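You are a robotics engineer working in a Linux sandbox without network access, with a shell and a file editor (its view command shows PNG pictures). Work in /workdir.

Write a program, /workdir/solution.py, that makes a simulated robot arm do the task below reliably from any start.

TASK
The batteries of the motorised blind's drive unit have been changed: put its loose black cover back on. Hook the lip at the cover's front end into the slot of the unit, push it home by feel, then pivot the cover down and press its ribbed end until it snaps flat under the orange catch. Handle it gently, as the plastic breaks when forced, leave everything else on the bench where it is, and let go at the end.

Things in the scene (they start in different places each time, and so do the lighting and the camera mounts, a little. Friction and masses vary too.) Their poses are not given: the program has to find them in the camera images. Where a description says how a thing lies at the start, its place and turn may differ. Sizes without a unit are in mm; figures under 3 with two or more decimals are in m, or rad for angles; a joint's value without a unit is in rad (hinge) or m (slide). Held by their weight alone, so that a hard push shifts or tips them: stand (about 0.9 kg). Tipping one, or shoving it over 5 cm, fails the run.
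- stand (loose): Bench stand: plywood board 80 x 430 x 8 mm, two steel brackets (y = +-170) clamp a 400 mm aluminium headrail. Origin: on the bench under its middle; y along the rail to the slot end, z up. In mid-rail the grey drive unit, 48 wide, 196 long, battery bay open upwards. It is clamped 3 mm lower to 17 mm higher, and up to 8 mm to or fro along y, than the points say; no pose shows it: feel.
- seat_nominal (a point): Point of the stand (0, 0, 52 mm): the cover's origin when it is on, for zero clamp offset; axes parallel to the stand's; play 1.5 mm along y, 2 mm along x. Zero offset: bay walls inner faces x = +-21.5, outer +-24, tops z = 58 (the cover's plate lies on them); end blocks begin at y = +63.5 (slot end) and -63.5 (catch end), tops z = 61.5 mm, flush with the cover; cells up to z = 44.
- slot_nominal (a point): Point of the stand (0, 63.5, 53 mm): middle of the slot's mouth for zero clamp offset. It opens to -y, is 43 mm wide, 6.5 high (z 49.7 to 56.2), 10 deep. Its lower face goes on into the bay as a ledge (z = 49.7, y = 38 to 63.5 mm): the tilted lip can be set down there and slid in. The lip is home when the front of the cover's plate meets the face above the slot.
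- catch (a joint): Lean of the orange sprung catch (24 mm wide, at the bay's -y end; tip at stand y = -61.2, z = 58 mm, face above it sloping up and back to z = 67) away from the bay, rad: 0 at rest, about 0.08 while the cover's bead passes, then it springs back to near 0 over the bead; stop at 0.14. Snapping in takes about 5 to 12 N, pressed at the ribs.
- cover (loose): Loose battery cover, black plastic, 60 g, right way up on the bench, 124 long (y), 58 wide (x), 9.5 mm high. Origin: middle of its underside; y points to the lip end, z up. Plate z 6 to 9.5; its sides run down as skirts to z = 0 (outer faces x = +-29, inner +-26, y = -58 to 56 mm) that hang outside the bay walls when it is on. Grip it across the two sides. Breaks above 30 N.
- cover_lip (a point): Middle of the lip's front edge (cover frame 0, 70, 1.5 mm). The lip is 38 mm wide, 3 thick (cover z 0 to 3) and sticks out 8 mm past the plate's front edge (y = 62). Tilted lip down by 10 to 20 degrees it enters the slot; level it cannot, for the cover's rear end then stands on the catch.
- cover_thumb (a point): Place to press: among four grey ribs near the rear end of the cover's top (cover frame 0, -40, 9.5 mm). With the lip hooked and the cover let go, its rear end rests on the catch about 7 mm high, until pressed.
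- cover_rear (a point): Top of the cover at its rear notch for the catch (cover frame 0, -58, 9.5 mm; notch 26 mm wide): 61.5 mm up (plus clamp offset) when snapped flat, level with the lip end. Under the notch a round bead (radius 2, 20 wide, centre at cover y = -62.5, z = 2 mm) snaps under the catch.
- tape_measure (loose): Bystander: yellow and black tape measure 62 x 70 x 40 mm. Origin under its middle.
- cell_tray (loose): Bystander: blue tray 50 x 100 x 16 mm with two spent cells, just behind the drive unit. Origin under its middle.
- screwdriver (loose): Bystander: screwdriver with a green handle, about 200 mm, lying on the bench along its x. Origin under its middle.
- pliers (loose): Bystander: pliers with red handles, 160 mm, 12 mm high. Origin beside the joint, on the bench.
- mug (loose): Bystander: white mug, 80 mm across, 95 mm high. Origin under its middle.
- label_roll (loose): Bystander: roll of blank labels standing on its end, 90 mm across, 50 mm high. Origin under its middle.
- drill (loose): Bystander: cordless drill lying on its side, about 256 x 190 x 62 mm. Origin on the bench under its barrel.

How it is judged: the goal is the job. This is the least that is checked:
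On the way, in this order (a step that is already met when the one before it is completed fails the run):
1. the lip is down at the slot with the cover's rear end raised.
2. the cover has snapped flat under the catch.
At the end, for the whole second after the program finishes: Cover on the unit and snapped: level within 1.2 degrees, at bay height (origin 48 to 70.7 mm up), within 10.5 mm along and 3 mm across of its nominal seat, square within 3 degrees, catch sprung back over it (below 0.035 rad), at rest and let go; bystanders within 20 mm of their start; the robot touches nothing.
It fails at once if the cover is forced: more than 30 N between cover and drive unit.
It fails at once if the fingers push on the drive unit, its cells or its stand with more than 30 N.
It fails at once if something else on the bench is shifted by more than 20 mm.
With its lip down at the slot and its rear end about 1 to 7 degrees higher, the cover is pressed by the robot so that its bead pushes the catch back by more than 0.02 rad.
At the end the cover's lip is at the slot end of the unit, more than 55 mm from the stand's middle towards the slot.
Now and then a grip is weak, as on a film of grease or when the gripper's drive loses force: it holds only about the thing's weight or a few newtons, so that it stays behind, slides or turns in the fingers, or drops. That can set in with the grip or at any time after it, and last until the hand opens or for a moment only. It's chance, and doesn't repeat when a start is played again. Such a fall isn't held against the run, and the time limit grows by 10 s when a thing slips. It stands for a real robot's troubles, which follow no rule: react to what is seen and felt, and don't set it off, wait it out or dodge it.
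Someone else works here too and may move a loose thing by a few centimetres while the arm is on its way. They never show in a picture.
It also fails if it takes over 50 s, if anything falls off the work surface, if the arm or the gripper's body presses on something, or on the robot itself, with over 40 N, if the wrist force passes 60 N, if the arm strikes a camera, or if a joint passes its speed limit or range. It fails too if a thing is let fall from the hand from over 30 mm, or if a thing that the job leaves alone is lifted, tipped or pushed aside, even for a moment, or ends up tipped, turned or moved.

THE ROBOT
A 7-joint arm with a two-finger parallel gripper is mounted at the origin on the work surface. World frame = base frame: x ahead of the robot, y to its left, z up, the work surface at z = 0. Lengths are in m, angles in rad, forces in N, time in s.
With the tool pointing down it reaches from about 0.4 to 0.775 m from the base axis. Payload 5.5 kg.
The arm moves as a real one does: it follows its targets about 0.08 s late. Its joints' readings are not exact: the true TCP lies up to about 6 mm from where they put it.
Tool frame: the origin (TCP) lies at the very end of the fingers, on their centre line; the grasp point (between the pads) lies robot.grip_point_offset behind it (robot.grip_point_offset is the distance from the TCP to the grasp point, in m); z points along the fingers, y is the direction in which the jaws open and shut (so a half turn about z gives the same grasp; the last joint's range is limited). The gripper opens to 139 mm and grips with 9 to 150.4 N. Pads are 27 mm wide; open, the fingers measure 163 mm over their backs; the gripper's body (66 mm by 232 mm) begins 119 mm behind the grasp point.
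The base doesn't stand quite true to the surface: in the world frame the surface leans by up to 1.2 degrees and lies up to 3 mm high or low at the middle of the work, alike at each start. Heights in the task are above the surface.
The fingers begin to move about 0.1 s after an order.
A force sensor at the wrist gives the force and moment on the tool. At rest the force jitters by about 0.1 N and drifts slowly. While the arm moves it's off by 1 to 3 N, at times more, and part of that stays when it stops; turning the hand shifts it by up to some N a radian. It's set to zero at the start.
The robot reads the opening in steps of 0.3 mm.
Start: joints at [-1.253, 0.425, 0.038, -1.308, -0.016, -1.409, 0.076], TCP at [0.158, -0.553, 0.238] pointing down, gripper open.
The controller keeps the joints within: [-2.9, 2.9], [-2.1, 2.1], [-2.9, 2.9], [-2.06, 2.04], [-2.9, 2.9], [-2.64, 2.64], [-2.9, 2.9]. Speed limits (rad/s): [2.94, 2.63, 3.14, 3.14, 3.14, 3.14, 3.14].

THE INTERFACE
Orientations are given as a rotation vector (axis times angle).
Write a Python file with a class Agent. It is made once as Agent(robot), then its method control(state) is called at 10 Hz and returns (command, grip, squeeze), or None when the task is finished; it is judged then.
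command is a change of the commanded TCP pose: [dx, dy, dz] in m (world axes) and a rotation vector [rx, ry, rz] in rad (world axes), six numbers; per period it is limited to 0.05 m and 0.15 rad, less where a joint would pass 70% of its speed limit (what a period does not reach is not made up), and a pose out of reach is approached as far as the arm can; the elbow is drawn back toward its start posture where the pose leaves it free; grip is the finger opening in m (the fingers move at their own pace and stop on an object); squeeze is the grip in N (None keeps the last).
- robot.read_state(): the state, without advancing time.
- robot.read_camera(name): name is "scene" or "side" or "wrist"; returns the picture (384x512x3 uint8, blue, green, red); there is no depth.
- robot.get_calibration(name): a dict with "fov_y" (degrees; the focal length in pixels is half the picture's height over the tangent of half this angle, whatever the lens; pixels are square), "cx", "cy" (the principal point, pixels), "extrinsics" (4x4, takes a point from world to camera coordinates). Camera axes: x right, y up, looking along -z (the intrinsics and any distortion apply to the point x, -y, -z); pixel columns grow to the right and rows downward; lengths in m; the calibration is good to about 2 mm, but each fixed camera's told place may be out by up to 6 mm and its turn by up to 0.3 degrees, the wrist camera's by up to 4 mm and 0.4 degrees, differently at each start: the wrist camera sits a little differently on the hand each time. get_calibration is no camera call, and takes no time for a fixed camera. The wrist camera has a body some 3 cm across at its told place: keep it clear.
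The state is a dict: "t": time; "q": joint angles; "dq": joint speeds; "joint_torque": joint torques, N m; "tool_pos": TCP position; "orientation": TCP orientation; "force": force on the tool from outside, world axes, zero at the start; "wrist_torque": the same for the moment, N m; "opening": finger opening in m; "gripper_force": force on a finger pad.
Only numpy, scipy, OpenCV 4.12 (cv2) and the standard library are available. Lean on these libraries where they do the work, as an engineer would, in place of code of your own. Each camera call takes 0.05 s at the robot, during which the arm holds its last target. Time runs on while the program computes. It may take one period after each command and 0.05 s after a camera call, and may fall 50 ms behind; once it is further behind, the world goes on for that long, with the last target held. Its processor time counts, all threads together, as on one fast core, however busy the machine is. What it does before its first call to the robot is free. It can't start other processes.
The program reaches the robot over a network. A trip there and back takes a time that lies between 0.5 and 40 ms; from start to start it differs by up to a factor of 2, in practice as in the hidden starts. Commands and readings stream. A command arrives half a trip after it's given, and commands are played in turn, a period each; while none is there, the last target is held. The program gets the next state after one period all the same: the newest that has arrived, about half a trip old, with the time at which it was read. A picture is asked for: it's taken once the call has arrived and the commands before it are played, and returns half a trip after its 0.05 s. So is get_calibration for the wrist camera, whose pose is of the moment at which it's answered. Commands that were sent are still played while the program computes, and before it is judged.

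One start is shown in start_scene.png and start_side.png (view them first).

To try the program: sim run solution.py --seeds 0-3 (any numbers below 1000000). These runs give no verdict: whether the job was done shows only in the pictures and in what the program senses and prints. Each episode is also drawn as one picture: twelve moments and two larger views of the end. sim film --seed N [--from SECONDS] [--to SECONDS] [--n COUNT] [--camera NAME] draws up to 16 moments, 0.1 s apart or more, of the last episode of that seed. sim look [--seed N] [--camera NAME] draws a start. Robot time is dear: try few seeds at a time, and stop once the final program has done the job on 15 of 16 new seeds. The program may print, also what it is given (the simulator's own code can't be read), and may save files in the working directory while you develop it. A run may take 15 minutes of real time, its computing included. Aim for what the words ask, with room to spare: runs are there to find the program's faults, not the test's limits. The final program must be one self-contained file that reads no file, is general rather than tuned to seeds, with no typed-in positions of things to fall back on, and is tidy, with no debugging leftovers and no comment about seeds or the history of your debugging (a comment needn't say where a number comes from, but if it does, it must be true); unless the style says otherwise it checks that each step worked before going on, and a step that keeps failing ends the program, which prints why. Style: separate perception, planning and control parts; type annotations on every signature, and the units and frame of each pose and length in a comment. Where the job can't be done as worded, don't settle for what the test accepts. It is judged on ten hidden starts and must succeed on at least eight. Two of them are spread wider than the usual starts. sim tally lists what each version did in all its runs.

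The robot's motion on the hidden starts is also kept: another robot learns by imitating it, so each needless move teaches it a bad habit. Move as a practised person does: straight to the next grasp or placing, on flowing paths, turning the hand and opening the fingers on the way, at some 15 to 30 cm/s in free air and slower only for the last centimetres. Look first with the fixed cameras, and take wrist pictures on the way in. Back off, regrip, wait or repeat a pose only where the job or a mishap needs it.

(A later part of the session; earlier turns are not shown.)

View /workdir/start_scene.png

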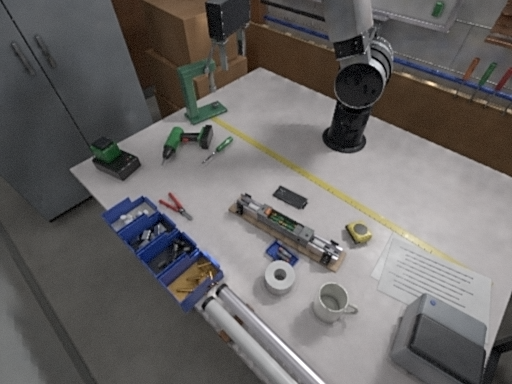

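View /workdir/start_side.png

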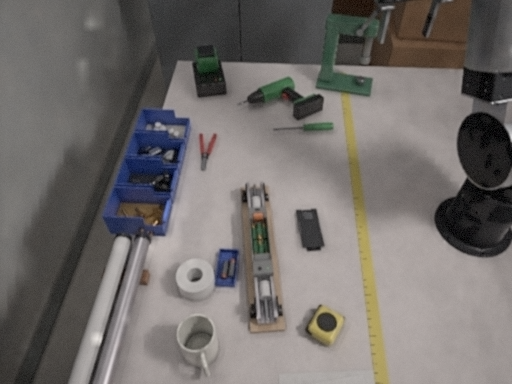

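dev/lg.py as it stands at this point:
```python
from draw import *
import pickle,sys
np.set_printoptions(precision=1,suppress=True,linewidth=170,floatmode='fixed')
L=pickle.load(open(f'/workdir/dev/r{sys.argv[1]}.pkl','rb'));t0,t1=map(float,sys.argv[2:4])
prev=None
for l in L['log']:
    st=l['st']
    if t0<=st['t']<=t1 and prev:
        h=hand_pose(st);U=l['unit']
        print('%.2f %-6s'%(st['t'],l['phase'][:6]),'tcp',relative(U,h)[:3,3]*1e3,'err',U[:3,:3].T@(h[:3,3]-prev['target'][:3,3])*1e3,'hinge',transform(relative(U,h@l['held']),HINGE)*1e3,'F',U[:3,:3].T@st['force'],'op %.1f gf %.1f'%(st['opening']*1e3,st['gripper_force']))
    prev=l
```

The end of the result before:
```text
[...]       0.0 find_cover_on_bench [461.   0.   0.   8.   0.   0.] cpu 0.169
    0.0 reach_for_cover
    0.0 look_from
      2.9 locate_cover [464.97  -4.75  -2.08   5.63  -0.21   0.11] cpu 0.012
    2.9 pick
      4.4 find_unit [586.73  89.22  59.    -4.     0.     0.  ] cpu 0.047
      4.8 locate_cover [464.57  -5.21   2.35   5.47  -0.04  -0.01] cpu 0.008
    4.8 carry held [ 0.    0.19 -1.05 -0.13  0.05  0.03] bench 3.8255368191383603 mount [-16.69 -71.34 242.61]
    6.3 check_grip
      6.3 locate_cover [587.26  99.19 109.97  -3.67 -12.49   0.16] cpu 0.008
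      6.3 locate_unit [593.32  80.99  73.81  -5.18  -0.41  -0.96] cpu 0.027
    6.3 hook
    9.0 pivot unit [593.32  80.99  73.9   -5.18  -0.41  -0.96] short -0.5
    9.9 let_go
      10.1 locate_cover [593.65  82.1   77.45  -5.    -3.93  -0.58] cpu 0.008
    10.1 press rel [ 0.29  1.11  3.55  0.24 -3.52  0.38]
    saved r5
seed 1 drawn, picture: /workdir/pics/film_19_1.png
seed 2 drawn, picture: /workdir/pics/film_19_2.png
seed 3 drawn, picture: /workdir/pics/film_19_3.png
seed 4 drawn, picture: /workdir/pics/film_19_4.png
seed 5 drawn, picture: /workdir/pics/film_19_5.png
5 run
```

```bash
cd /workdir; echo S1; python3 dev/lg.py 4 7.6 9.8; echo S3; python3 dev/lg.py 3 3.2 8.3 | awk 'NR<14||NR>38'; python3 dev/lg.py 3 10.5 30; echo S4; python3 dev/lg.py 2 4 5.2;  python3 dev/lg.py 2 7 30; python3 dev/show.py 4 3 2
```

View /workdir/dev/a.png

```text
S1
7.67 hook   tcp [ -0.1 -10.1  30.3] err [-0.1 -1.1  5.0] hinge [-0.0 50.8 18.8] F [-0.1 -0.7 -0.3] op 57.7 gf 20.0
7.78 hook   tcp [ -0.0 -10.7  26.4] err [-0.0 -1.5  3.1] hinge [ 0.1 50.1 15.0] F [-0.1 -0.4 -0.2] op 57.7 gf 20.0
7.88 hook   tcp [ -0.2 -10.3  23.8] err [-0.2 -1.0  1.5] hinge [-0.1 50.6 12.4] F [-0.1  0.4 -0.8] op 57.7 gf 20.0
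7.97 hook   tcp [-0.1 -9.8 22.6] err [-0.1 -0.5  1.1] hinge [-0.1 51.1 11.2] F [ 0.1  0.2 -0.3] op 57.7 gf 20.0
8.07 hook   tcp [-0.1 -9.6 21.9] err [-0.1 -0.3  1.3] hinge [-0.1 51.3 10.5] F [-0.2  0.4 -0.2] op 57.7 gf 20.0
8.18 hook   tcp [-0.1 -9.6 21.1] err [-0.1 -0.3  1.5] hinge [-0.2 51.2  9.7] F [-0.0  0.2 -0.1] op 57.7 gf 20.0
8.28 hook   tcp [-0.3 -9.7 20.1] err [-0.2 -0.4  1.4] hinge [-0.3 51.2  8.7] F [-0.3  0.3 -0.3] op 57.7 gf 20.0
8.38 hook   tcp [-0.4 -9.6 19.1] err [-0.3 -0.4  1.2] hinge [-0.4 51.2  7.7] F [-0.1  0.2  0.1] op 57.7 gf 20.0
8.47 hook   tcp [-0.4 -9.7 18.1] err [-0.3 -0.4  1.2] hinge [-0.4 51.1  6.7] F [ 0.0  0.2 -0.7] op 57.7 gf 20.0
8.57 hook   tcp [-0.5 -9.7 17.2] err [-0.3 -0.4  1.2] hinge [-0.5 51.1  5.8] F [ 0.0  0.2 -0.5] op 57.7 gf 20.0
8.68 hook   tcp [-0.5 -9.7 16.4] err [-0.3 -0.4  1.2] hinge [-0.5 51.2  5.0] F [-0.2  0.2 -0.5] op 57.7 gf 20.0
8.78 hook   tcp [-0.5 -9.7 15.5] err [-0.2 -0.4  1.2] hinge [-0.4 51.2  4.0] F [-0.0  0.2 -0.5] op 57.7 gf 20.0
8.88 hook   tcp [-0.5 -9.7 14.6] err [-0.2 -0.5  1.2] hinge [-0.5 51.1  3.1] F [-0.2  0.1 -0.3] op 57.7 gf 20.0
8.97 hook   tcp [-0.4 -9.7 13.7] err [-0.2 -0.4  1.3] hinge [-0.4 51.1  2.3] F [-0.3  0.1 -0.5] op 57.7 gf 20.0
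9.07 hook   tcp [-0.4 -9.7 12.9] err [-0.1 -0.4  1.3] hinge [-0.4 51.2  1.5] F [-0.2  0.1 -0.4] op 57.7 gf 20.0
9.18 hook   tcp [-0.3 -9.7 12.0] err [ 0.0 -0.4  1.4] hinge [-0.3 51.2  0.6] F [ 0.1  0.2 -0.4] op 57.7 gf 20.0
9.28 hook   tcp [-0.2 -9.7 11.2] err [ 0.2 -0.4  1.4] hinge [-0.2 51.2 -0.3] F [-0.1  0.4 -0.2] op 57.7 gf 20.0
9.38 hook   tcp [-0.4 -9.4 10.4] err [-0.0 -1.8  0.7] hinge [-0.4 51.4 -1.0] F [-0.4 -0.4 -0.4] op 57.7 gf 20.0
9.47 hook   tcp [-0.6 -8.2 10.1] err [-0.3 -2.1  0.4] hinge [-0.7 52.6 -1.3] F [-1.0 -3.6 -0.1] op 57.7 gf 20.0
9.57 carry  tcp [-0.4 -7.5 10.3] err [0.0 0.6 0.6] hinge [-0.4 53.4 -1.1] F [-0.3 -1.9 -0.7] op 57.7 gf 20.0
9.68 carry  tcp [-0.3 -7.7 10.8] err [-0.1  0.4 -3.8] hinge [-0.3 53.2 -0.6] F [ 0.5 -0.6 -1.4] op 57.7 gf 20.0
9.78 carry  tcp [-1.2 -7.8 15.3] err [ -1.3   0.2 -10.8] hinge [-1.3 53.1  3.9] F [-0.6 -0.0 -1.9] op 57.7 gf 20.0
S3
3.27 pick   tcp [-132.3 -144.6   -9.2] err [ 0.3 -1.6 12.8] hinge [-111.7  -86.2   -3.3] F [-0.3  0.3 -2.2] op 74.9 gf 0.0
3.37 pick   tcp [-134.0 -143.3  -23.0] err [-1.3 -0.5  5.9] hinge [-113.4  -84.9  -17.1] F [-0.9 -0.5 -2.3] op 74.9 gf 0.0
3.47 pick   tcp [-133.8 -142.8  -29.6] err [-1.1 -0.1  2.9] hinge [-113.2  -84.4  -23.7] F [-0.2  0.0 -0.9] op 74.9 gf 0.0
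3.57 pick   tcp [-133.3 -143.0  -32.1] err [-0.5 -0.2  2.4] hinge [-112.7  -84.5  -26.2] F [-0.3  0.1 -0.1] op 74.9 gf 0.0
3.67 pick   tcp [-132.9 -143.3  -33.3] err [-0.2 -0.6  2.3] hinge [-112.3  -84.9  -27.3] F [-0.1 -0.2 -0.0] op 74.9 gf 0.0
3.77 pick   tcp [-132.6 -143.5  -34.1] err [ 0.2 -0.8  2.0] hinge [-111.9  -85.1  -28.2] F [ 0.2 -0.1  0.1] op 74.9 gf 0.0
3.87 pick   tcp [-132.6 -143.5  -35.0] err [ 0.2 -0.7  1.7] hinge [-111.9  -85.0  -29.0] F [-0.2  0.1 -0.2] op 74.9 gf 0.0
3.97 pick   tcp [-132.7 -143.4  -35.8] err [ 0.1 -0.7  1.4] hinge [-112.0  -84.9  -29.8] F [-0.0 -0.1 -0.0] op 74.9 gf 0.0
4.07 pick   tcp [-132.7 -143.3  -36.5] err [ 0.0 -0.6  1.3] hinge [-112.1  -84.8  -30.6] F [ 0.1 -0.2 -0.1] op 74.9 gf 0.0
4.17 pick   tcp [-132.8 -143.2  -37.2] err [-0.1 -0.5  1.1] hinge [-112.2  -84.7  -31.3] F [ 0.0 -0.1 -0.2] op 74.9 gf 0.0
4.27 pick   tcp [-132.8 -143.2  -37.7] err [-0.0 -0.4  1.1] hinge [-112.1  -84.7  -31.8] F [ 0.3 -0.0 -0.2] op 74.9 gf 0.0
4.37 pick   tcp [-132.7 -143.2  -38.3] err [ 0.0 -0.4  1.1] hinge [-112.1  -84.7  -32.4] F [-0.1 -0.3 -0.0] op 74.9 gf 0.0
4.47 pick   tcp [-132.8 -143.2  -38.9] err [-0.0 -0.4  1.1] hinge [-112.2  -84.7  -33.0] F [-0.1 -0.1 -0.0] op 74.9 gf 0.0
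7.07 pick   tcp [-132.7 -143.2  -53.2] err [ 0.0 -0.4  1.1] hinge [-112.1  -84.7  -47.2] F [-0.0 -0.3  0.0] op 74.9 gf 0.0
7.17 pick   tcp [-132.7 -143.2  -53.7] err [ 0.1 -0.4  1.1] hinge [-112.1  -84.7  -47.8] F [-0.1 -0.3 -0.3] op 74.9 gf 0.0
7.27 pick   tcp [-132.6 -143.2  -54.3] err [ 0.1 -0.4  1.1] hinge [-112.0  -84.7  -48.3] F [ 0.0 -0.2 -0.2] op 74.9 gf 0.0
7.37 pick   tcp [-132.6 -143.2  -54.8] err [ 0.2 -0.4  1.1] hinge [-112.0  -84.7  -48.9] F [-0.0 -0.2 -0.2] op 74.9 gf 0.0
7.47 pick   tcp [-132.5 -143.2  -55.3] err [ 0.3 -0.5  1.1] hinge [-111.9  -84.7  -49.4] F [-0.0 -0.1 -0.1] op 74.9 gf 0.0
7.57 pick   tcp [-132.5 -143.3  -55.8] err [ 0.3 -0.5  1.2] hinge [-111.9  -84.8  -49.9] F [-2.4  2.0 17.6] op 74.9 gf 9.0
7.67 pick   tcp [-132.4 -143.3  -55.8] err [ 0.3 -0.5 -0.3] hinge [-111.8  -84.8  -49.8] F [-3.7  3.4 18.7] op 74.9 gf 9.4
7.89 pick   tcp [-132.6 -143.2  -55.7] err [ 0.1 -0.5 -0.2] hinge [-112.0  -84.8  -49.7] F [ 0.5 -0.3  2.0] op 58.0 gf 20.0
7.99 pick   tcp [-133.1 -143.2  -55.5] err [-0.3 -0.5 -0.0] hinge [-112.4  -84.7  -49.6] F [-0.2 -0.2 -0.9] op 58.0 gf 20.0
8.09 carry  tcp [-133.1 -143.3  -58.5] err [-0.3 -0.5  0.2] hinge [-112.5  -83.6  -53.4] F [ 0.0 -0.2 -0.8] op 58.0 gf 20.0
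8.26 carry  tcp [-133.7 -142.9  -57.3] err [-1.0 -0.2 -4.7] hinge [-113.1  -83.3  -52.1] F [-0.9  0.3 -2.0] op 58.0 gf 20.0
10.53 hook   tcp [ -2.9 -12.2  25.8] err [ 0.5 -0.9  2.0] hinge [ 0.6 50.7 12.0] F [-0.3 -0.1 -0.8] op 58.0 gf 20.0
10.62 hook   tcp [ -2.8 -12.3  25.0] err [ 0.7 -1.0  2.1] hinge [ 0.7 50.6 11.2] F [-0.1 -0.3 -1.3] op 58.0 gf 20.0
10.72 hook   tcp [ -3.1 -12.2  23.8] err [ 0.4 -0.8  1.8] hinge [ 0.4 50.8 10.0] F [ 0.2 -0.1 -1.4] op 58.0 gf 20.0
10.82 hook   tcp [ -3.3 -12.0  22.6] err [ 0.2 -0.7  1.5] hinge [ 0.1 50.9  8.8] F [-0.3  0.1 -0.9] op 58.0 gf 20.0
10.93 hook   tcp [ -3.4 -11.9  21.6] err [ 0.1 -0.5  1.4] hinge [ 0.1 51.0  7.8] F [-0.2 -0.1 -0.8] op 58.0 gf 20.0
11.03 hook   tcp [ -3.5 -11.9  20.7] err [ 0.1 -0.5  1.4] hinge [-0.0 51.1  6.9] F [-0.2 -0.1 -0.8] op 58.0 gf 20.0
11.12 hook   tcp [ -3.5 -11.8  19.8] err [ 0.0 -0.4  1.4] hinge [-0.1 51.1  6.0] F [ 0.0  0.1 -1.1] op 58.0 gf 20.0
11.22 hook   tcp [ -3.5 -11.8  18.9] err [ 0.1 -0.4  1.4] hinge [-0.1 51.1  5.1] F [-0.1  0.0 -0.7] op 58.0 gf 20.0
11.32 hook   tcp [ -3.6 -11.8  18.0] err [ 0.0 -0.4  1.4] hinge [-0.1 51.1  4.2] F [-0.3 -0.1 -1.1] op 58.0 gf 20.0
11.43 hook   tcp [ -3.6 -12.0  17.1] err [ 0.0 -0.6  1.4] hinge [-0.1 50.9  3.3] F [-0.2 -0.3  1.6] op 58.0 gf 20.0
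11.53 hook   tcp [ -3.7 -12.0  16.6] err [-0.0 -2.1  0.7] hinge [-0.2 51.0  2.7] F [ 0.6 -1.1  3.9] op 58.0 gf 20.0
11.62 hook   tcp [ -3.8 -10.4  16.3] err [-0.2 -2.2 -0.0] hinge [-0.4 52.5  2.5] F [ 0.1 -1.0  3.3] op 58.0 gf 20.0
11.72 hook   tcp [-3.6 -8.3 16.7] err [ 0.0 -1.6  0.0] hinge [-0.2 54.7  2.9] F [ 0.1 -0.4  1.5] op 58.0 gf 20.0
11.82 hook   tcp [-3.6 -6.3 17.0] err [ 0.0 -1.3  0.2] hinge [-0.2 56.6  3.2] F [-0.0 -0.3 -0.3] op 58.0 gf 20.0
11.93 hook   tcp [-3.6 -4.7 17.1] err [-0.0 -1.3  0.4] hinge [-0.2 58.3  3.4] F [ 0.2 -0.1 -0.3] op 58.0 gf 20.0
12.03 hook   tcp [-3.7 -3.4 17.1] err [-0.0 -0.6  0.5] hinge [-0.3 59.5  3.3] F [-0.0 -0.2 -0.4] op 58.0 gf 20.0
12.12 hook   tcp [-3.6 -2.9 17.1] err [-0.0 -0.7  0.6] hinge [-0.2 60.0  3.3] F [-0.0 -0.3  0.0] op 58.0 gf 20.0
12.22 hook   tcp [-3.7 -2.5 17.1] err [-0.0 -0.9  0.6] hinge [-0.2 60.4  3.3] F [-0.2 -0.3  0.1] op 58.0 gf 20.0
12.32 hook   tcp [-3.6 -1.9 17.1] err [-0.0 -0.9  0.6] hinge [-0.2 61.0  3.3] F [ 0.1 -0.3 -0.1] op 58.0 gf 20.0
12.43 hook   tcp [-3.6 -1.3 17.0] err [-0.0 -0.9  0.6] hinge [-0.2 61.6  3.2] F [ 0.0 -0.4 -0.1] op 58.0 gf 20.0
12.53 hook   tcp [-3.6 -0.7 17.0] err [ 0.0 -0.9  0.7] hinge [-0.2 62.2  3.2] F [-0.1 -0.5  0.2] op 58.0 gf 20.0
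12.62 pivot  tcp [-3.6 -0.5 19.8] err [-0.0 -1.3  0.8] hinge [-0.1 62.4  6.0] F [ 0.3 -2.7  0.3] op 58.0 gf 20.0
12.72 pivot  tcp [-3.7 -0.3 19.8] err [-0.2 -0.6  1.0] hinge [-0.3 62.6  6.0] F [ 1.7 -4.0  1.1] op 58.0 gf 20.0
12.82 pivot  tcp [-4.0 -0.4 18.7] err [-0.4 -0.4  0.9] hinge [-0.6 62.7  5.3] F [ 0.4 -3.9  3.8] op 58.0 gf 20.0
12.93 pivot  tcp [-4.0 -0.6 17.3] err [-0.4 -0.4  1.0] hinge [-0.6 62.6  5.0] F [ 1.2 -4.0  3.8] op 58.0 gf 20.0
13.03 pivot  tcp [-4.0 -1.0 16.2] err [-0.4 -0.5  1.7] hinge [-0.6 62.5  5.5] F [ 0.6 -4.7  2.1] op 58.0 gf 20.0
13.12 pivot  tcp [-3.9 -1.3 14.8] err [-0.4 -0.6  2.2] hinge [-0.5 62.5  6.0] F [-0.7 -4.4  0.2] op 58.0 gf 20.0
13.22 pivot  tcp [-3.8 -1.7 13.2] err [-0.2 -0.8  2.4] hinge [-0.3 62.3  6.3] F [-1.0 -3.2 -0.6] op 58.0 gf 20.0
13.32 pivot  tcp [-3.6 -2.0 11.6] err [-0.1 -0.9  2.3] hinge [-0.0 62.2  6.4] F [-0.7 -2.6 -0.2] op 58.0 gf 20.0
13.43 pivot  tcp [-3.4 -2.3 10.3] err [ 0.2 -1.2  2.0] hinge [ 0.2 62.0  6.5] F [-0.5 -2.1 -0.2] op 58.0 gf 20.0
13.53 let_go tcp [-3.3 -2.4  9.3] err [ 0.2 -1.3  1.4] hinge [ 0.3 61.9  6.4] F [-0.2 -1.9 -0.6] op 58.0 gf 20.0
13.62 let_go tcp [-3.3 -2.2  8.9] err [ 0.3 -1.1  0.9] hinge [ 0.2 62.1  6.2] F [ 0.6 -5.0  0.3] op 58.0 gf 20.0
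13.72 press  tcp [-3.4 -1.1  8.6] err [0.1 0.0 0.7] hinge [ 0.0 63.3  6.1] F [-0.2 -0.3 -0.4] op 66.0 gf 0.0
13.89 press  tcp [-3.8 -0.4  8.9] err [-0.3  1.1 -4.0] hinge [-0.4 64.0  6.4] F [-0.1 -0.5 -1.2] op 68.0 gf 0.0
13.99 press  tcp [-5.1 -0.8 13.5] err [ -2.4   5.3 -11.0] hinge [-2.0 63.6 11.3] F [-1.5  1.9 -2.0] op 68.0 gf 0.0
14.09 press  tcp [-3.9 -4.4 23.5] err [-2.4 12.9 -8.2] hinge [-1.2 60.0 23.4] F [-1.8  3.2  0.0] op 68.0 gf 0.0
14.19 press  tcp [ -0.9 -15.4  32.1] err [-0.5 13.3  0.6] hinge [ 1.9 48.9 35.6] F [0.2 0.2 1.0] op 68.0 gf 0.0
14.29 press  tcp [  1.5 -30.3  33.5] err [1.3 5.3 6.9] hinge [ 4.8 33.8 40.1] F [ 1.2 -1.7  0.8] op 51.9 gf 0.0
14.39 press  tcp [  1.0 -40.0  29.1] err [ 0.7 -2.5  6.7] hinge [ 4.7 23.9 37.5] F [-0.2 -3.0  0.3] op 24.4 gf 0.0
14.49 press  tcp [  0.7 -41.1  24.1] err [ 0.5 -3.3  4.0] hinge [ 4.4 22.6 33.2] F [ 0.6 -1.0 -0.7] op 3.7 gf 0.0
14.59 press  tcp [  0.4 -38.6  20.8] err [ 0.2 -0.7  1.8] hinge [ 3.7 25.2 30.1] F [-0.1 -0.3 -0.6] op 0.6 gf 0.0
14.69 press  tcp [  0.3 -37.0  19.6] err [0.1 0.9 1.2] hinge [ 3.4 26.7 28.9] F [-0.3  0.1 -0.6] op 0.6 gf 0.0
14.79 press  tcp [  0.5 -36.4  19.2] err [0.3 1.5 1.4] hinge [ 3.6 27.3 28.5] F [-0.2  0.1 -0.2] op 0.6 gf 0.0
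14.89 press  tcp [  0.5 -36.6  18.7] err [0.4 1.3 1.5] hinge [ 3.7 27.1 28.0] F [-0.1 -0.1 -0.0] op 0.6 gf 0.0
14.99 press  tcp [  0.4 -37.2  17.9] err [0.2 0.8 1.3] hinge [ 3.5 26.6 27.2] F [-0.1 -0.1 -0.3] op 0.6 gf 0.0
15.09 press  tcp [  0.2 -37.6  17.2] err [0.1 0.4 1.2] hinge [ 3.5 26.2 26.5] F [-0.2 -0.3 -0.2] op 0.6 gf 0.0
15.19 press  tcp [  0.2 -37.9  16.5] err [0.1 0.0 1.1] hinge [ 3.4 25.8 25.8] F [ 0.2 -0.1 -0.2] op 0.6 gf 0.0
15.29 press  tcp [  0.1 -38.2  15.9] err [ 0.0 -0.2  1.1] hinge [ 3.4 25.6 25.2] F [-0.2 -0.3 -0.1] op 0.6 gf 0.0
15.39 press  tcp [  0.1 -38.4  15.3] err [ 0.0 -0.5  1.1] hinge [ 3.4 25.3 24.6] F [ 0.2  0.1 -0.1] op 0.6 gf 0.0
15.49 press  tcp [  0.1 -38.7  14.7] err [ 0.0 -0.7  1.1] hinge [ 3.4 25.1 24.0] F [ 0.1 -0.2 -0.1] op 0.6 gf 0.0
15.59 press  tcp [  0.1 -38.7  14.1] err [-0.0 -0.7  1.1] hinge [ 3.4 25.1 23.4] F [-0.0 -0.2 -0.3] op 0.6 gf 0.0
15.69 press  tcp [  0.1 -38.7  13.6] err [ 0.1 -0.7  1.2] hinge [ 3.4 25.1 22.8] F [ 0.2 -0.6  1.1] op 0.6 gf 0.6
15.79 press  tcp [  0.1 -38.7  13.0] err [ 0.1 -0.7  1.2] hinge [ 3.4 25.1 22.2] F [ 0.4 -1.0  1.1] op 0.6 gf 0.7
15.89 press  tcp [  0.1 -38.7  12.4] err [ 0.1 -0.7  1.2] hinge [ 3.4 25.1 21.6] F [ 0.3 -1.5  1.5] op 0.6 gf 0.8
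15.99 press  tcp [  0.1 -38.7  11.8] err [ 0.1 -0.7  1.2] hinge [ 3.5 25.0 21.0] F [ 0.3 -2.0  2.2] op 0.6 gf 1.2
16.09 press  tcp [  0.0 -38.7  11.2] err [ 0.0 -0.7  0.9] hinge [ 3.3 25.1 20.5] F [-0.0 -1.9  1.4] op 0.6 gf 0.9
16.19 press  tcp [ -0.1 -38.2  10.7] err [-0.1 -0.2  0.8] hinge [ 3.2 25.5 20.0] F [ 0.1 -0.6  0.4] op 0.6 gf 0.3
16.29 press  tcp [ -0.1 -38.1  10.3] err [-0.1 -0.1  0.8] hinge [ 3.2 25.7 19.6] F [-0.0 -0.3  0.4] op 0.6 gf 0.1
16.39 press  tcp [ -0.1 -38.1  10.0] err [-0.1 -0.1  0.8] hinge [ 3.2 25.6 19.3] F [-0.2 -0.1  0.2] op 0.6 gf 0.2
16.49 press  tcp [ -0.1 -38.1   9.7] err [-0.0 -0.1  0.9] hinge [ 3.2 25.6 19.0] F [-0.2  0.1  0.1] op 0.6 gf 0.2
16.59 press  tcp [ -0.1 -38.3   9.3] err [-0.1 -0.2  0.8] hinge [ 3.2 25.5 18.6] F [-0.1  0.0 -0.1] op 0.6 gf 0.0
16.69 press  tcp [ -0.0 -38.4   9.0] err [-0.0 -0.3  0.9] hinge [ 3.3 25.4 18.3] F [-0.1 -0.3 -0.2] op 0.6 gf 0.0
16.79 press  tcp [ -0.1 -38.4   8.6] err [-0.0 -0.4  0.8] hinge [ 3.2 25.3 17.9] F [-0.1 -0.0 -0.2] op 0.6 gf 0.0
16.89 press  tcp [ -0.0 -38.4   8.3] err [ 0.0 -0.4  0.9] hinge [ 3.3 25.3 17.6] F [-0.3  0.1 -0.4] op 0.6 gf 0.0
16.99 press  tcp [ -0.1 -38.4   8.0] err [-0.0 -0.4  0.9] hinge [ 3.2 25.3 17.3] F [-0.0 -0.1 -0.2] op 0.6 gf 0.0
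17.09 press  tcp [ -0.0 -38.4   7.7] err [ 0.0 -0.4  0.9] hinge [ 3.3 25.3 17.0] F [ 0.0  0.1 -0.0] op 0.6 gf 0.0
17.19 press  tcp [ -0.1 -38.4   7.3] err [-0.0 -0.4  0.9] hinge [ 3.2 25.3 16.5] F [ 0.2  0.1 -0.1] op 0.6 gf 0.0
17.29 press  tcp [ -0.1 -38.5   6.9] err [ 0.0 -0.4  0.9] hinge [ 3.2 25.3 16.2] F [ 0.2 -0.1 -0.2] op 0.6 gf 0.0
17.39 press  tcp [ -0.1 -38.5   6.6] err [ 0.0 -0.5  0.9] hinge [ 3.2 25.3 15.9] F [-0.6  0.2  4.2] op 0.6 gf 2.2
17.49 press  tcp [ -0.0 -38.5   6.6] err [ 0.1 -0.4  1.2] hinge [ 3.3 25.3 15.8] F [-1.8  0.8 10.0] op 0.6 gf 5.1
17.59 press  tcp [ -0.1 -38.5   6.6] err [-0.0 -0.5 -2.6] hinge [ 3.2 25.3 15.9] F [-0.2  1.0  7.1] op 0.6 gf 3.9
17.69 press  tcp [ -1.7 -38.4   9.5] err [-1.9 -0.5 -9.9] hinge [ 1.6 25.3 18.8] F [ 0.2 -0.4 -1.4] op 0.6 gf 0.0
17.79 press  tcp [ -1.5 -38.0  20.2] err [ -2.0  -0.2 -12.6] hinge [ 1.8 25.7 29.5] F [ 0.4  0.8 -1.0] op 0.6 gf 0.0
17.89 press  tcp [  0.4 -38.1  35.3] err [-0.3 -0.4 -9.4] hinge [ 3.7 25.6 44.6] F [-0.7  0.4 -0.0] op 0.6 gf 0.0
17.99 press  tcp [  1.9 -38.0  48.2] err [ 1.0 -0.4 -3.5] hinge [ 5.2 25.7 57.5] F [ 0.9 -0.2  1.2] op 0.6 gf 0.0
18.09 press  tcp [  2.0 -37.6  54.6] err [ 1.0  0.1 -0.7] hinge [ 5.2 26.2 63.9] F [-0.4  0.2  1.0] op 0.6 gf 0.0
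S4
4.05 pick   tcp [-98.6  61.1 -41.3] err [-1.4 -1.6  6.6] hinge [-104.1  122.8  -35.4] F [-1.0  0.1 -3.4] op 74.9 gf 0.0
4.15 pick   tcp [-97.8  61.1 -48.8] err [-0.6 -1.5  3.4] hinge [-103.3  122.9  -43.0] F [-0.4 -0.5 -1.2] op 74.9 gf 0.0
4.25 pick   tcp [-96.7  61.9 -51.3] err [ 0.6 -0.8  3.2] hinge [-102.2  123.6  -45.4] F [ 0.1  0.2 -0.6] op 74.9 gf 0.0
4.35 pick   tcp [-96.6  62.0 -52.7] err [ 0.6 -0.6  2.9] hinge [-102.2  123.8  -46.8] F [ 0.0  0.2 -0.3] op 74.9 gf 0.0
4.45 pick   tcp [-97.2  62.0 -54.2] err [-0.0 -0.7  2.0] hinge [-102.8  123.7  -48.2] F [-0.3 -0.0 -0.3] op 74.9 gf 0.0
4.55 pick   tcp [-97.1  62.0 -54.6] err [ 0.1 -0.6  2.1] hinge [-102.7  123.8  -48.7] F [-13.3  -0.6  33.7] op 74.9 gf 16.9
4.65 pick   tcp [-97.2  62.0 -54.5] err [ 0.1 -0.6 -0.2] hinge [-102.7  123.8  -48.6] F [-4.6 -1.3  3.9] op 74.9 gf 2.1
4.88 pick   tcp [-96.8  62.5 -53.5] err [ 0.4 -0.1  0.8] hinge [-102.4  124.3  -47.5] F [-0.2  0.4 -0.5] op 57.7 gf 20.0
4.98 pick   tcp [-96.7  62.2 -53.3] err [ 0.5 -0.4  1.0] hinge [-102.3  124.0  -47.3] F [-0.1  0.2 -0.5] op 57.7 gf 20.0
5.08 carry  tcp [-96.8  62.2 -57.9] err [ 0.4 -0.4  0.8] hinge [-102.7  123.7  -53.1] F [-0.1  0.6 -0.7] op 57.7 gf 20.0
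7.01 hook   tcp [  0.5 -10.4  26.6] err [ 0.5 -1.1  3.4] hinge [ 0.6 50.5 15.3] F [ 0.5  0.4 -0.7] op 57.7 gf 20.0
7.11 hook   tcp [  0.2 -10.4  23.9] err [ 0.2 -1.1  1.7] hinge [ 0.3 50.5 12.6] F [-0.3  0.2 -1.1] op 57.7 gf 20.0
7.21 hook   tcp [  0.2 -10.1  22.6] err [ 0.2 -0.8  1.3] hinge [ 0.2 50.8 11.3] F [-0.0  0.2 -0.7] op 57.7 gf 20.0
7.31 hook   tcp [ 0.2 -9.8 21.8] err [ 0.2 -0.5  1.4] hinge [ 0.2 51.1 10.5] F [ 0.4  0.5 -0.4] op 57.7 gf 20.0
7.41 hook   tcp [ 0.2 -9.6 21.1] err [ 0.2 -0.3  1.5] hinge [ 0.2 51.3  9.8] F [ 0.0  0.4 -0.7] op 57.7 gf 20.0
7.51 hook   tcp [ 0.1 -9.7 20.1] err [ 0.2 -0.4  1.5] hinge [ 0.1 51.2  8.8] F [-0.1  0.3 -0.5] op 57.7 gf 20.0
7.61 hook   tcp [ 0.1 -9.7 19.1] err [ 0.2 -0.3  1.4] hinge [ 0.1 51.2  7.8] F [-0.2  0.4 -0.4] op 57.7 gf 20.0
7.71 hook   tcp [ 0.0 -9.7 18.2] err [ 0.2 -0.4  1.4] hinge [ 0.0 51.2  6.9] F [ 0.1  0.4 -0.4] op 57.7 gf 20.0
7.81 hook   tcp [ 0.0 -9.7 17.2] err [ 0.1 -0.4  1.3] hinge [ 0.0 51.2  5.9] F [ 0.2  0.3 -0.8] op 57.7 gf 20.0
7.91 hook   tcp [-0.1 -9.7 16.3] err [ 0.1 -0.4  1.3] hinge [-0.1 51.2  5.0] F [-0.0  0.8 -0.6] op 57.7 gf 20.0
8.01 hook   tcp [-0.1 -9.7 15.4] err [ 0.1 -0.4  1.3] hinge [-0.1 51.2  4.1] F [-0.1  0.6 -0.6] op 57.7 gf 20.0
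8.11 hook   tcp [-0.0 -9.7 14.6] err [ 0.1 -0.4  1.3] hinge [-0.0 51.2  3.3] F [-0.2  0.4 -0.7] op 57.7 gf 20.0
8.21 hook   tcp [-0.1 -9.7 13.6] err [ 0.1 -0.4  1.3] hinge [-0.1 51.2  2.3] F [ 0.2  0.3 -0.7] op 57.7 gf 20.0
8.31 hook   tcp [-0.1 -9.7 12.7] err [ 0.1 -0.4  1.3] hinge [-0.1 51.2  1.4] F [ 0.1  0.6 -0.4] op 57.7 gf 20.0
8.41 hook   tcp [-0.1 -9.8 11.9] err [ 0.1 -0.4  1.3] hinge [-0.1 51.1  0.6] F [-0.5  0.4 -0.5] op 57.7 gf 20.0
8.51 hook   tcp [-0.1 -9.7 10.9] err [ 0.1 -0.4  1.3] hinge [-0.1 51.2 -0.4] F [-0.6  0.4 -0.7] op 57.7 gf 20.0
8.61 hook   tcp [-0.3 -9.5 10.2] err [-0.0 -1.8  0.6] hinge [-0.3 51.4 -1.1] F [-0.1 -0.3 -0.2] op 57.7 gf 20.0
8.71 hook   tcp [-0.5 -8.2  9.8] err [-0.2 -2.0  0.1] hinge [-0.5 52.7 -1.6] F [-0.3 -0.1  1.0] op 57.7 gf 20.0
8.81 hook   tcp [ 0.0 -6.1  9.9] err [ 0.3 -1.6  0.3] hinge [-0.0 54.8 -1.4] F [0.0 0.1 0.7] op 57.7 gf 20.0
8.91 hook   tcp [-0.1 -4.4 10.0] err [ 0.2 -1.4  0.4] hinge [-0.1 56.5 -1.3] F [0.0 0.5 0.4] op 57.7 gf 20.0
9.01 hook   tcp [-0.1 -2.7 10.1] err [ 0.1 -1.4  0.4] hinge [-0.2 58.2 -1.2] F [-0.1 -0.0  0.1] op 57.7 gf 20.0
9.11 hook   tcp [-0.1 -1.4 10.1] err [ 0.1 -0.7  0.5] hinge [-0.1 59.5 -1.2] F [-0.0  0.1  0.5] op 57.7 gf 20.0
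9.21 hook   tcp [-0.2 -0.9 10.1] err [ 0.0 -0.7  0.5] hinge [-0.2 60.0 -1.2] F [-0.1  0.2  0.4] op 57.7 gf 20.0
9.31 hook   tcp [-0.2 -0.6 10.2] err [ 0.1 -1.1  0.6] hinge [-0.2 60.3 -1.1] F [-0.2 -1.0 -0.0] op 57.7 gf 20.0
9.41 pivot  tcp [-0.2 -0.5 10.3] err [ 0.0 -1.6  0.7] hinge [-0.2 60.4 -1.0] F [-0.1 -2.5 -0.3] op 57.7 gf 20.0
9.51 pivot  tcp [-0.4 -0.2 10.2] err [-0.1 -0.7  0.9] hinge [-0.3 60.7 -1.1] F [ 1.3 -3.5  0.6] op 57.7 gf 20.0
9.61 pivot  tcp [-0.6  0.1  9.1] err [-0.3 -0.3  0.7] hinge [-0.6 61.1 -1.8] F [ 1.0 -4.0  3.0] op 57.7 gf 20.0
9.71 pivot  tcp [-0.6 -0.1  7.6] err [-0.3 -0.2  0.7] hinge [-0.7 61.0 -2.2] F [ 0.9 -4.3  4.9] op 57.7 gf 20.0
9.81 pivot  tcp [-0.6 -0.3  6.7] err [-0.3 -0.2  1.4] hinge [-0.6 61.1 -1.7] F [ 0.5 -4.3  1.7] op 57.7 gf 20.0
9.91 pivot  tcp [-0.5 -0.5  5.4] err [-0.3 -0.3  2.0] hinge [-0.5 61.0 -1.1] F [-1.1 -3.1  0.1] op 57.7 gf 20.0
10.01 pivot  tcp [-0.3 -0.8  3.9] err [-0.0 -0.5  2.3] hinge [-0.2 60.9 -0.7] F [-0.5 -1.9 -0.3] op 57.7 gf 20.0
10.11 pivot  tcp [-0.0 -1.1  2.3] err [ 0.2 -0.6  2.1] hinge [ 0.1 60.8 -0.6] F [-0.6 -0.5 -0.8] op 57.7 gf 20.0
10.21 pivot  tcp [ 0.1 -1.3  0.9] err [ 0.4 -0.9  1.7] hinge [ 0.2 60.6 -0.7] F [ 0.1  0.6 -0.4] op 57.7 gf 20.0
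10.31 let_go tcp [ 0.0 -1.6  0.0] err [ 0.3 -1.1  1.1] hinge [ 0.2 60.3 -0.8] F [-0.1 -0.3 -0.6] op 57.7 gf 20.0
10.41 let_go tcp [-0.0 -1.3 -0.4] err [ 0.2 -0.9  0.7] hinge [ 0.1 60.6 -1.0] F [-0.4 -0.4 -0.5] op 57.7 gf 20.0
10.51 press  tcp [-0.1 -0.8 -0.5] err [ 0.1 -0.4  0.6] hinge [-0.1 61.1 -1.0] F [-0.4 -0.1 -0.2] op 66.0 gf 0.0
10.68 press  tcp [-0.4  0.0 -0.3] err [-0.2  0.8 -3.8] hinge [-0.4 62.0 -0.8] F [-0.1  0.1 -0.8] op 68.0 gf 0.0
10.78 press  tcp [-1.5 -0.6  4.5] err [ -1.6   3.9 -10.2] hinge [-1.7 61.4  4.1] F [-0.4  0.8 -2.7] op 68.0 gf 0.0
10.88 press  tcp [-0.9 -4.2 15.7] err [-1.1  9.7 -9.5] hinge [-1.2 57.8 16.1] F [-0.9  2.2 -0.7] op 68.0 gf 0.0
10.97 press  tcp [  1.0 -13.8  27.6] err [ 0.5 12.3 -3.2] hinge [ 0.6 48.1 29.3] F [0.8 2.4 1.8] op 68.0 gf 0.0
11.07 press  tcp [  2.2 -27.7  33.8] err [1.8 6.4 3.3] hinge [ 2.1 34.2 37.1] F [-0.4 -0.1  2.3] op 51.9 gf 0.0
11.18 press  tcp [  2.3 -37.6  33.7] err [ 2.0 -0.4  5.6] hinge [ 2.4 24.2 37.8] F [ 0.3 -2.2  0.7] op 24.4 gf 0.0
11.28 press  tcp [  1.5 -40.1  31.0] err [ 1.1 -2.2  4.9] hinge [ 1.5 21.7 35.5] F [-0.3 -1.0  0.7] op 3.7 gf 0.0
11.38 press  tcp [  0.7 -38.7  27.5] err [ 0.3 -0.8  2.5] hinge [ 0.5 23.0 32.2] F [-1.0  0.7 -0.4] op 0.6 gf 0.0
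11.47 press  tcp [  0.2 -37.9  25.5] err [-0.1  0.1  1.1] hinge [-0.1 23.9 30.2] F [ 0.1  0.6 -0.4] op 0.6 gf 0.0
11.57 press  tcp [  0.3 -37.2  24.9] err [0.0 0.8 1.1] hinge [-0.0 24.6 29.6] F [-0.2  0.3 -0.2] op 0.6 gf 0.0
11.68 press  tcp [  0.5 -37.0  24.5] err [0.2 1.0 1.3] hinge [ 0.1 24.8 29.3] F [ 0.1  0.4 -0.1] op 0.6 gf 0.0
11.78 press  tcp [  0.5 -37.5  23.9] err [0.2 0.5 1.3] hinge [ 0.2 24.3 28.7] F [ 0.0  0.2 -0.2] op 0.6 gf 0.0
11.88 press  tcp [  0.3 -37.9  23.2] err [0.1 0.1 1.2] hinge [ 0.1 23.9 27.9] F [-0.3 -0.1  0.2] op 0.6 gf 0.0
11.97 press  tcp [  0.3 -38.2  22.5] err [ 0.1 -0.2  1.1] hinge [ 0.1 23.6 27.2] F [0.3 0.2 0.0] op 0.6 gf 0.0
12.07 press  tcp [  0.3 -38.3  21.9] err [ 0.1 -0.3  1.1] hinge [ 0.1 23.5 26.6] F [-0.1  0.2  0.1] op 0.6 gf 0.0
12.18 press  tcp [  0.3 -38.3  21.3] err [ 0.1 -0.3  1.1] hinge [ 0.1 23.4 26.0] F [-0.2  0.4  0.2] op 0.6 gf 0.0
12.28 press  tcp [  0.3 -38.3  20.7] err [ 0.1 -0.3  1.1] hinge [ 0.1 23.5 25.4] F [0.0 0.5 0.0] op 0.6 gf 0.0
12.38 press  tcp [  0.3 -38.4  20.1] err [ 0.1 -0.4  1.1] hinge [ 0.1 23.4 24.8] F [0.1 0.1 0.3] op 0.6 gf 0.0
12.47 press  tcp [  0.3 -38.4  19.5] err [ 0.1 -0.4  1.1] hinge [ 0.0 23.4 24.2] F [-0.1  0.2  0.2] op 0.6 gf 0.0
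12.57 press  tcp [  0.3 -38.4  18.9] err [ 0.1 -0.4  1.1] hinge [ 0.0 23.4 23.6] F [-0.0  0.3  0.0] op 0.6 gf 0.0
12.68 press  tcp [  0.2 -38.4  18.3] err [ 0.1 -0.4  1.1] hinge [ 0.0 23.4 23.0] F [-0.0  0.5  0.2] op 0.6 gf 0.0
12.78 press  tcp [  0.2 -38.4  17.7] err [ 0.1 -0.4  1.1] hinge [ 0.0 23.4 22.4] F [-0.1  0.3  0.2] op 0.6 gf 0.0
12.88 press  tcp [  0.2 -38.4  17.1] err [ 0.1 -0.4  1.1] hinge [-0.0 23.4 21.8] F [-0.0  0.2  0.2] op 0.6 gf 0.0
12.97 press  tcp [  0.2 -38.4  16.5] err [ 0.1 -0.4  1.1] hinge [-0.0 23.4 21.2] F [-0.2  0.2  0.3] op 0.6 gf 0.0
13.07 press  tcp [  0.2 -38.4  15.9] err [ 0.1 -0.4  1.1] hinge [-0.0 23.4 20.6] F [-0.1  0.3  0.0] op 0.6 gf 0.0
13.18 press  tcp [  0.2 -38.4  15.3] err [ 0.1 -0.4  1.1] hinge [-0.1 23.4 20.0] F [-0.0  0.3 -0.1] op 0.6 gf 0.0
13.28 press  tcp [  0.2 -38.4  14.7] err [ 0.1 -0.4  1.1] hinge [-0.0 23.4 19.4] F [-0.2  0.4  0.2] op 0.6 gf 0.0
13.38 press  tcp [  0.2 -38.4  14.1] err [ 0.1 -0.4  1.1] hinge [-0.1 23.3 18.8] F [-0.3  0.4  0.3] op 0.6 gf 0.0
13.47 press  tcp [  0.1 -38.4  13.5] err [ 0.1 -0.4  1.1] hinge [-0.1 23.4 18.2] F [-0.1  0.3  0.2] op 0.6 gf 0.0
13.57 press  tcp [  0.1 -38.4  12.9] err [ 0.1 -0.4  1.1] hinge [-0.1 23.4 17.6] F [-0.3  0.3 -0.1] op 0.6 gf 0.0
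13.68 press  tcp [  0.2 -38.4  12.3] err [ 0.1 -0.4  1.1] hinge [-0.1 23.3 17.0] F [-0.4  0.5  0.2] op 0.6 gf 0.0
13.78 press  tcp [  0.1 -38.4  11.7] err [ 0.1 -0.4  1.1] hinge [-0.1 23.3 16.4] F [-0.3  0.2 -0.0] op 0.6 gf 0.0
13.88 press  tcp [  0.1 -38.4  11.1] err [ 0.1 -0.4  1.1] hinge [-0.1 23.4 15.8] F [-0.1  0.3 -0.1] op 0.6 gf 0.0
13.97 press  tcp [  0.0 -38.4  10.5] err [ 0.1 -0.4  1.1] hinge [-0.2 23.4 15.2] F [-0.2  0.5  0.3] op 0.6 gf 0.0
14.07 press  tcp [  0.1 -38.4   9.9] err [ 0.1 -0.4  1.1] hinge [-0.2 23.4 14.6] F [0.2 0.6 0.6] op 0.6 gf 0.3
14.18 press  tcp [  0.2 -38.4   9.4] err [ 0.2 -0.4  1.2] hinge [-0.0 23.3 14.1] F [0.3 0.4 1.4] op 0.6 gf 0.6
14.28 press  tcp [  0.2 -38.4   8.8] err [ 0.2 -0.4  1.2] hinge [-0.0 23.3 13.5] F [0.2 0.2 1.4] op 0.6 gf 0.7
14.38 press  tcp [  0.2 -38.5   8.2] err [ 0.2 -0.5  1.2] hinge [-0.0 23.3 12.9] F [0.2 0.1 1.7] op 0.6 gf 0.8
14.47 press  tcp [  0.2 -38.5   7.6] err [ 0.2 -0.5  1.2] hinge [-0.1 23.3 12.3] F [ 0.4 -0.2  2.6] op 0.6 gf 1.1
14.57 press  tcp [  0.1 -38.5   7.0] err [ 0.2 -0.5  1.2] hinge [-0.1 23.3 11.7] F [ 0.4 -0.0  2.5] op 0.6 gf 1.1
14.68 press  tcp [  0.0 -38.5   6.3] err [ 0.1 -0.5  1.1] hinge [-0.2 23.3 11.0] F [0.2 0.3 0.5] op 0.6 gf 0.2
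14.78 press  tcp [ -0.1 -38.4   5.6] err [-0.0 -0.3  1.0] hinge [-0.3 23.4 10.3] F [ 0.3 -0.1  0.4] op 0.6 gf 0.2
14.88 press  tcp [ -0.2 -38.3   4.9] err [-0.0 -0.3  0.9] hinge [-0.4 23.5  9.7] F [ 0.0  0.3 -0.1] op 0.6 gf 0.0
14.97 press  tcp [ -0.2 -38.3   4.4] err [-0.1 -0.3  1.0] hinge [-0.4 23.4  9.1] F [-0.1  0.2  0.0] op 0.6 gf 0.0
15.07 press  tcp [ -0.2 -38.4   3.8] err [-0.0 -0.4  1.0] hinge [-0.4 23.3  8.5] F [-0.3  0.1 -0.1] op 0.6 gf 0.0
15.18 press  tcp [ -0.2 -38.4   3.3] err [-0.0 -0.4  0.8] hinge [-0.4 23.4  8.0] F [-0.1  0.1 -0.2] op 0.6 gf 0.0
15.28 press  tcp [ -0.1 -38.4   2.9] err [ 0.0 -0.4  0.8] hinge [-0.3 23.4  7.7] F [-0.1 -0.1  0.2] op 0.6 gf 0.0
15.38 press  tcp [ -0.1 -38.4   2.6] err [ 0.1 -0.4  0.9] hinge [-0.3 23.3  7.4] F [-0.1  0.1  0.1] op 0.6 gf 0.0
15.47 press  tcp [ -0.1 -38.4   2.3] err [ 0.1 -0.4  0.9] hinge [-0.3 23.3  7.0] F [-0.3  0.2  0.8] op 0.6 gf 0.4
15.57 press  tcp [ -0.0 -38.4   2.2] err [ 0.2 -0.4  1.2] hinge [-0.2 23.3  6.9] F [-1.8  0.7  7.0] op 0.6 gf 3.4
15.68 press  tcp [ -0.0 -38.5   2.2] err [ 0.1 -0.5 -2.7] hinge [-0.2 23.3  6.9] F [-0.4  0.5  5.7] op 0.6 gf 2.9
15.78 press  tcp [ -1.6 -38.8   5.0] err [ -1.7  -0.8 -10.1] hinge [-1.8 23.0  9.6] F [-0.5 -0.4 -1.7] op 0.6 gf 0.0
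15.88 press  tcp [ -1.4 -38.4  15.7] err [ -1.8  -0.4 -12.7] hinge [-1.6 23.4 20.4] F [ 0.6 -0.2 -0.8] op 0.6 gf 0.0
15.97 press  tcp [  0.3 -37.5  30.8] err [-0.3  0.5 -9.6] hinge [ 0.1 24.3 35.6] F [-0.1  0.2  0.2] op 0.6 gf 0.0
16.07 press  tcp [  1.7 -37.6  43.8] err [ 1.0  0.4 -3.6] hinge [ 1.4 24.2 48.6] F [-0.6 -0.7  1.4] op 0.6 gf 0.0
16.18 press  tcp [  1.8 -37.9  50.3] err [ 1.0  0.0 -0.7] hinge [ 1.6 23.8 55.1] F [-0.5  0.1  0.8] op 0.6 gf 0.0
```

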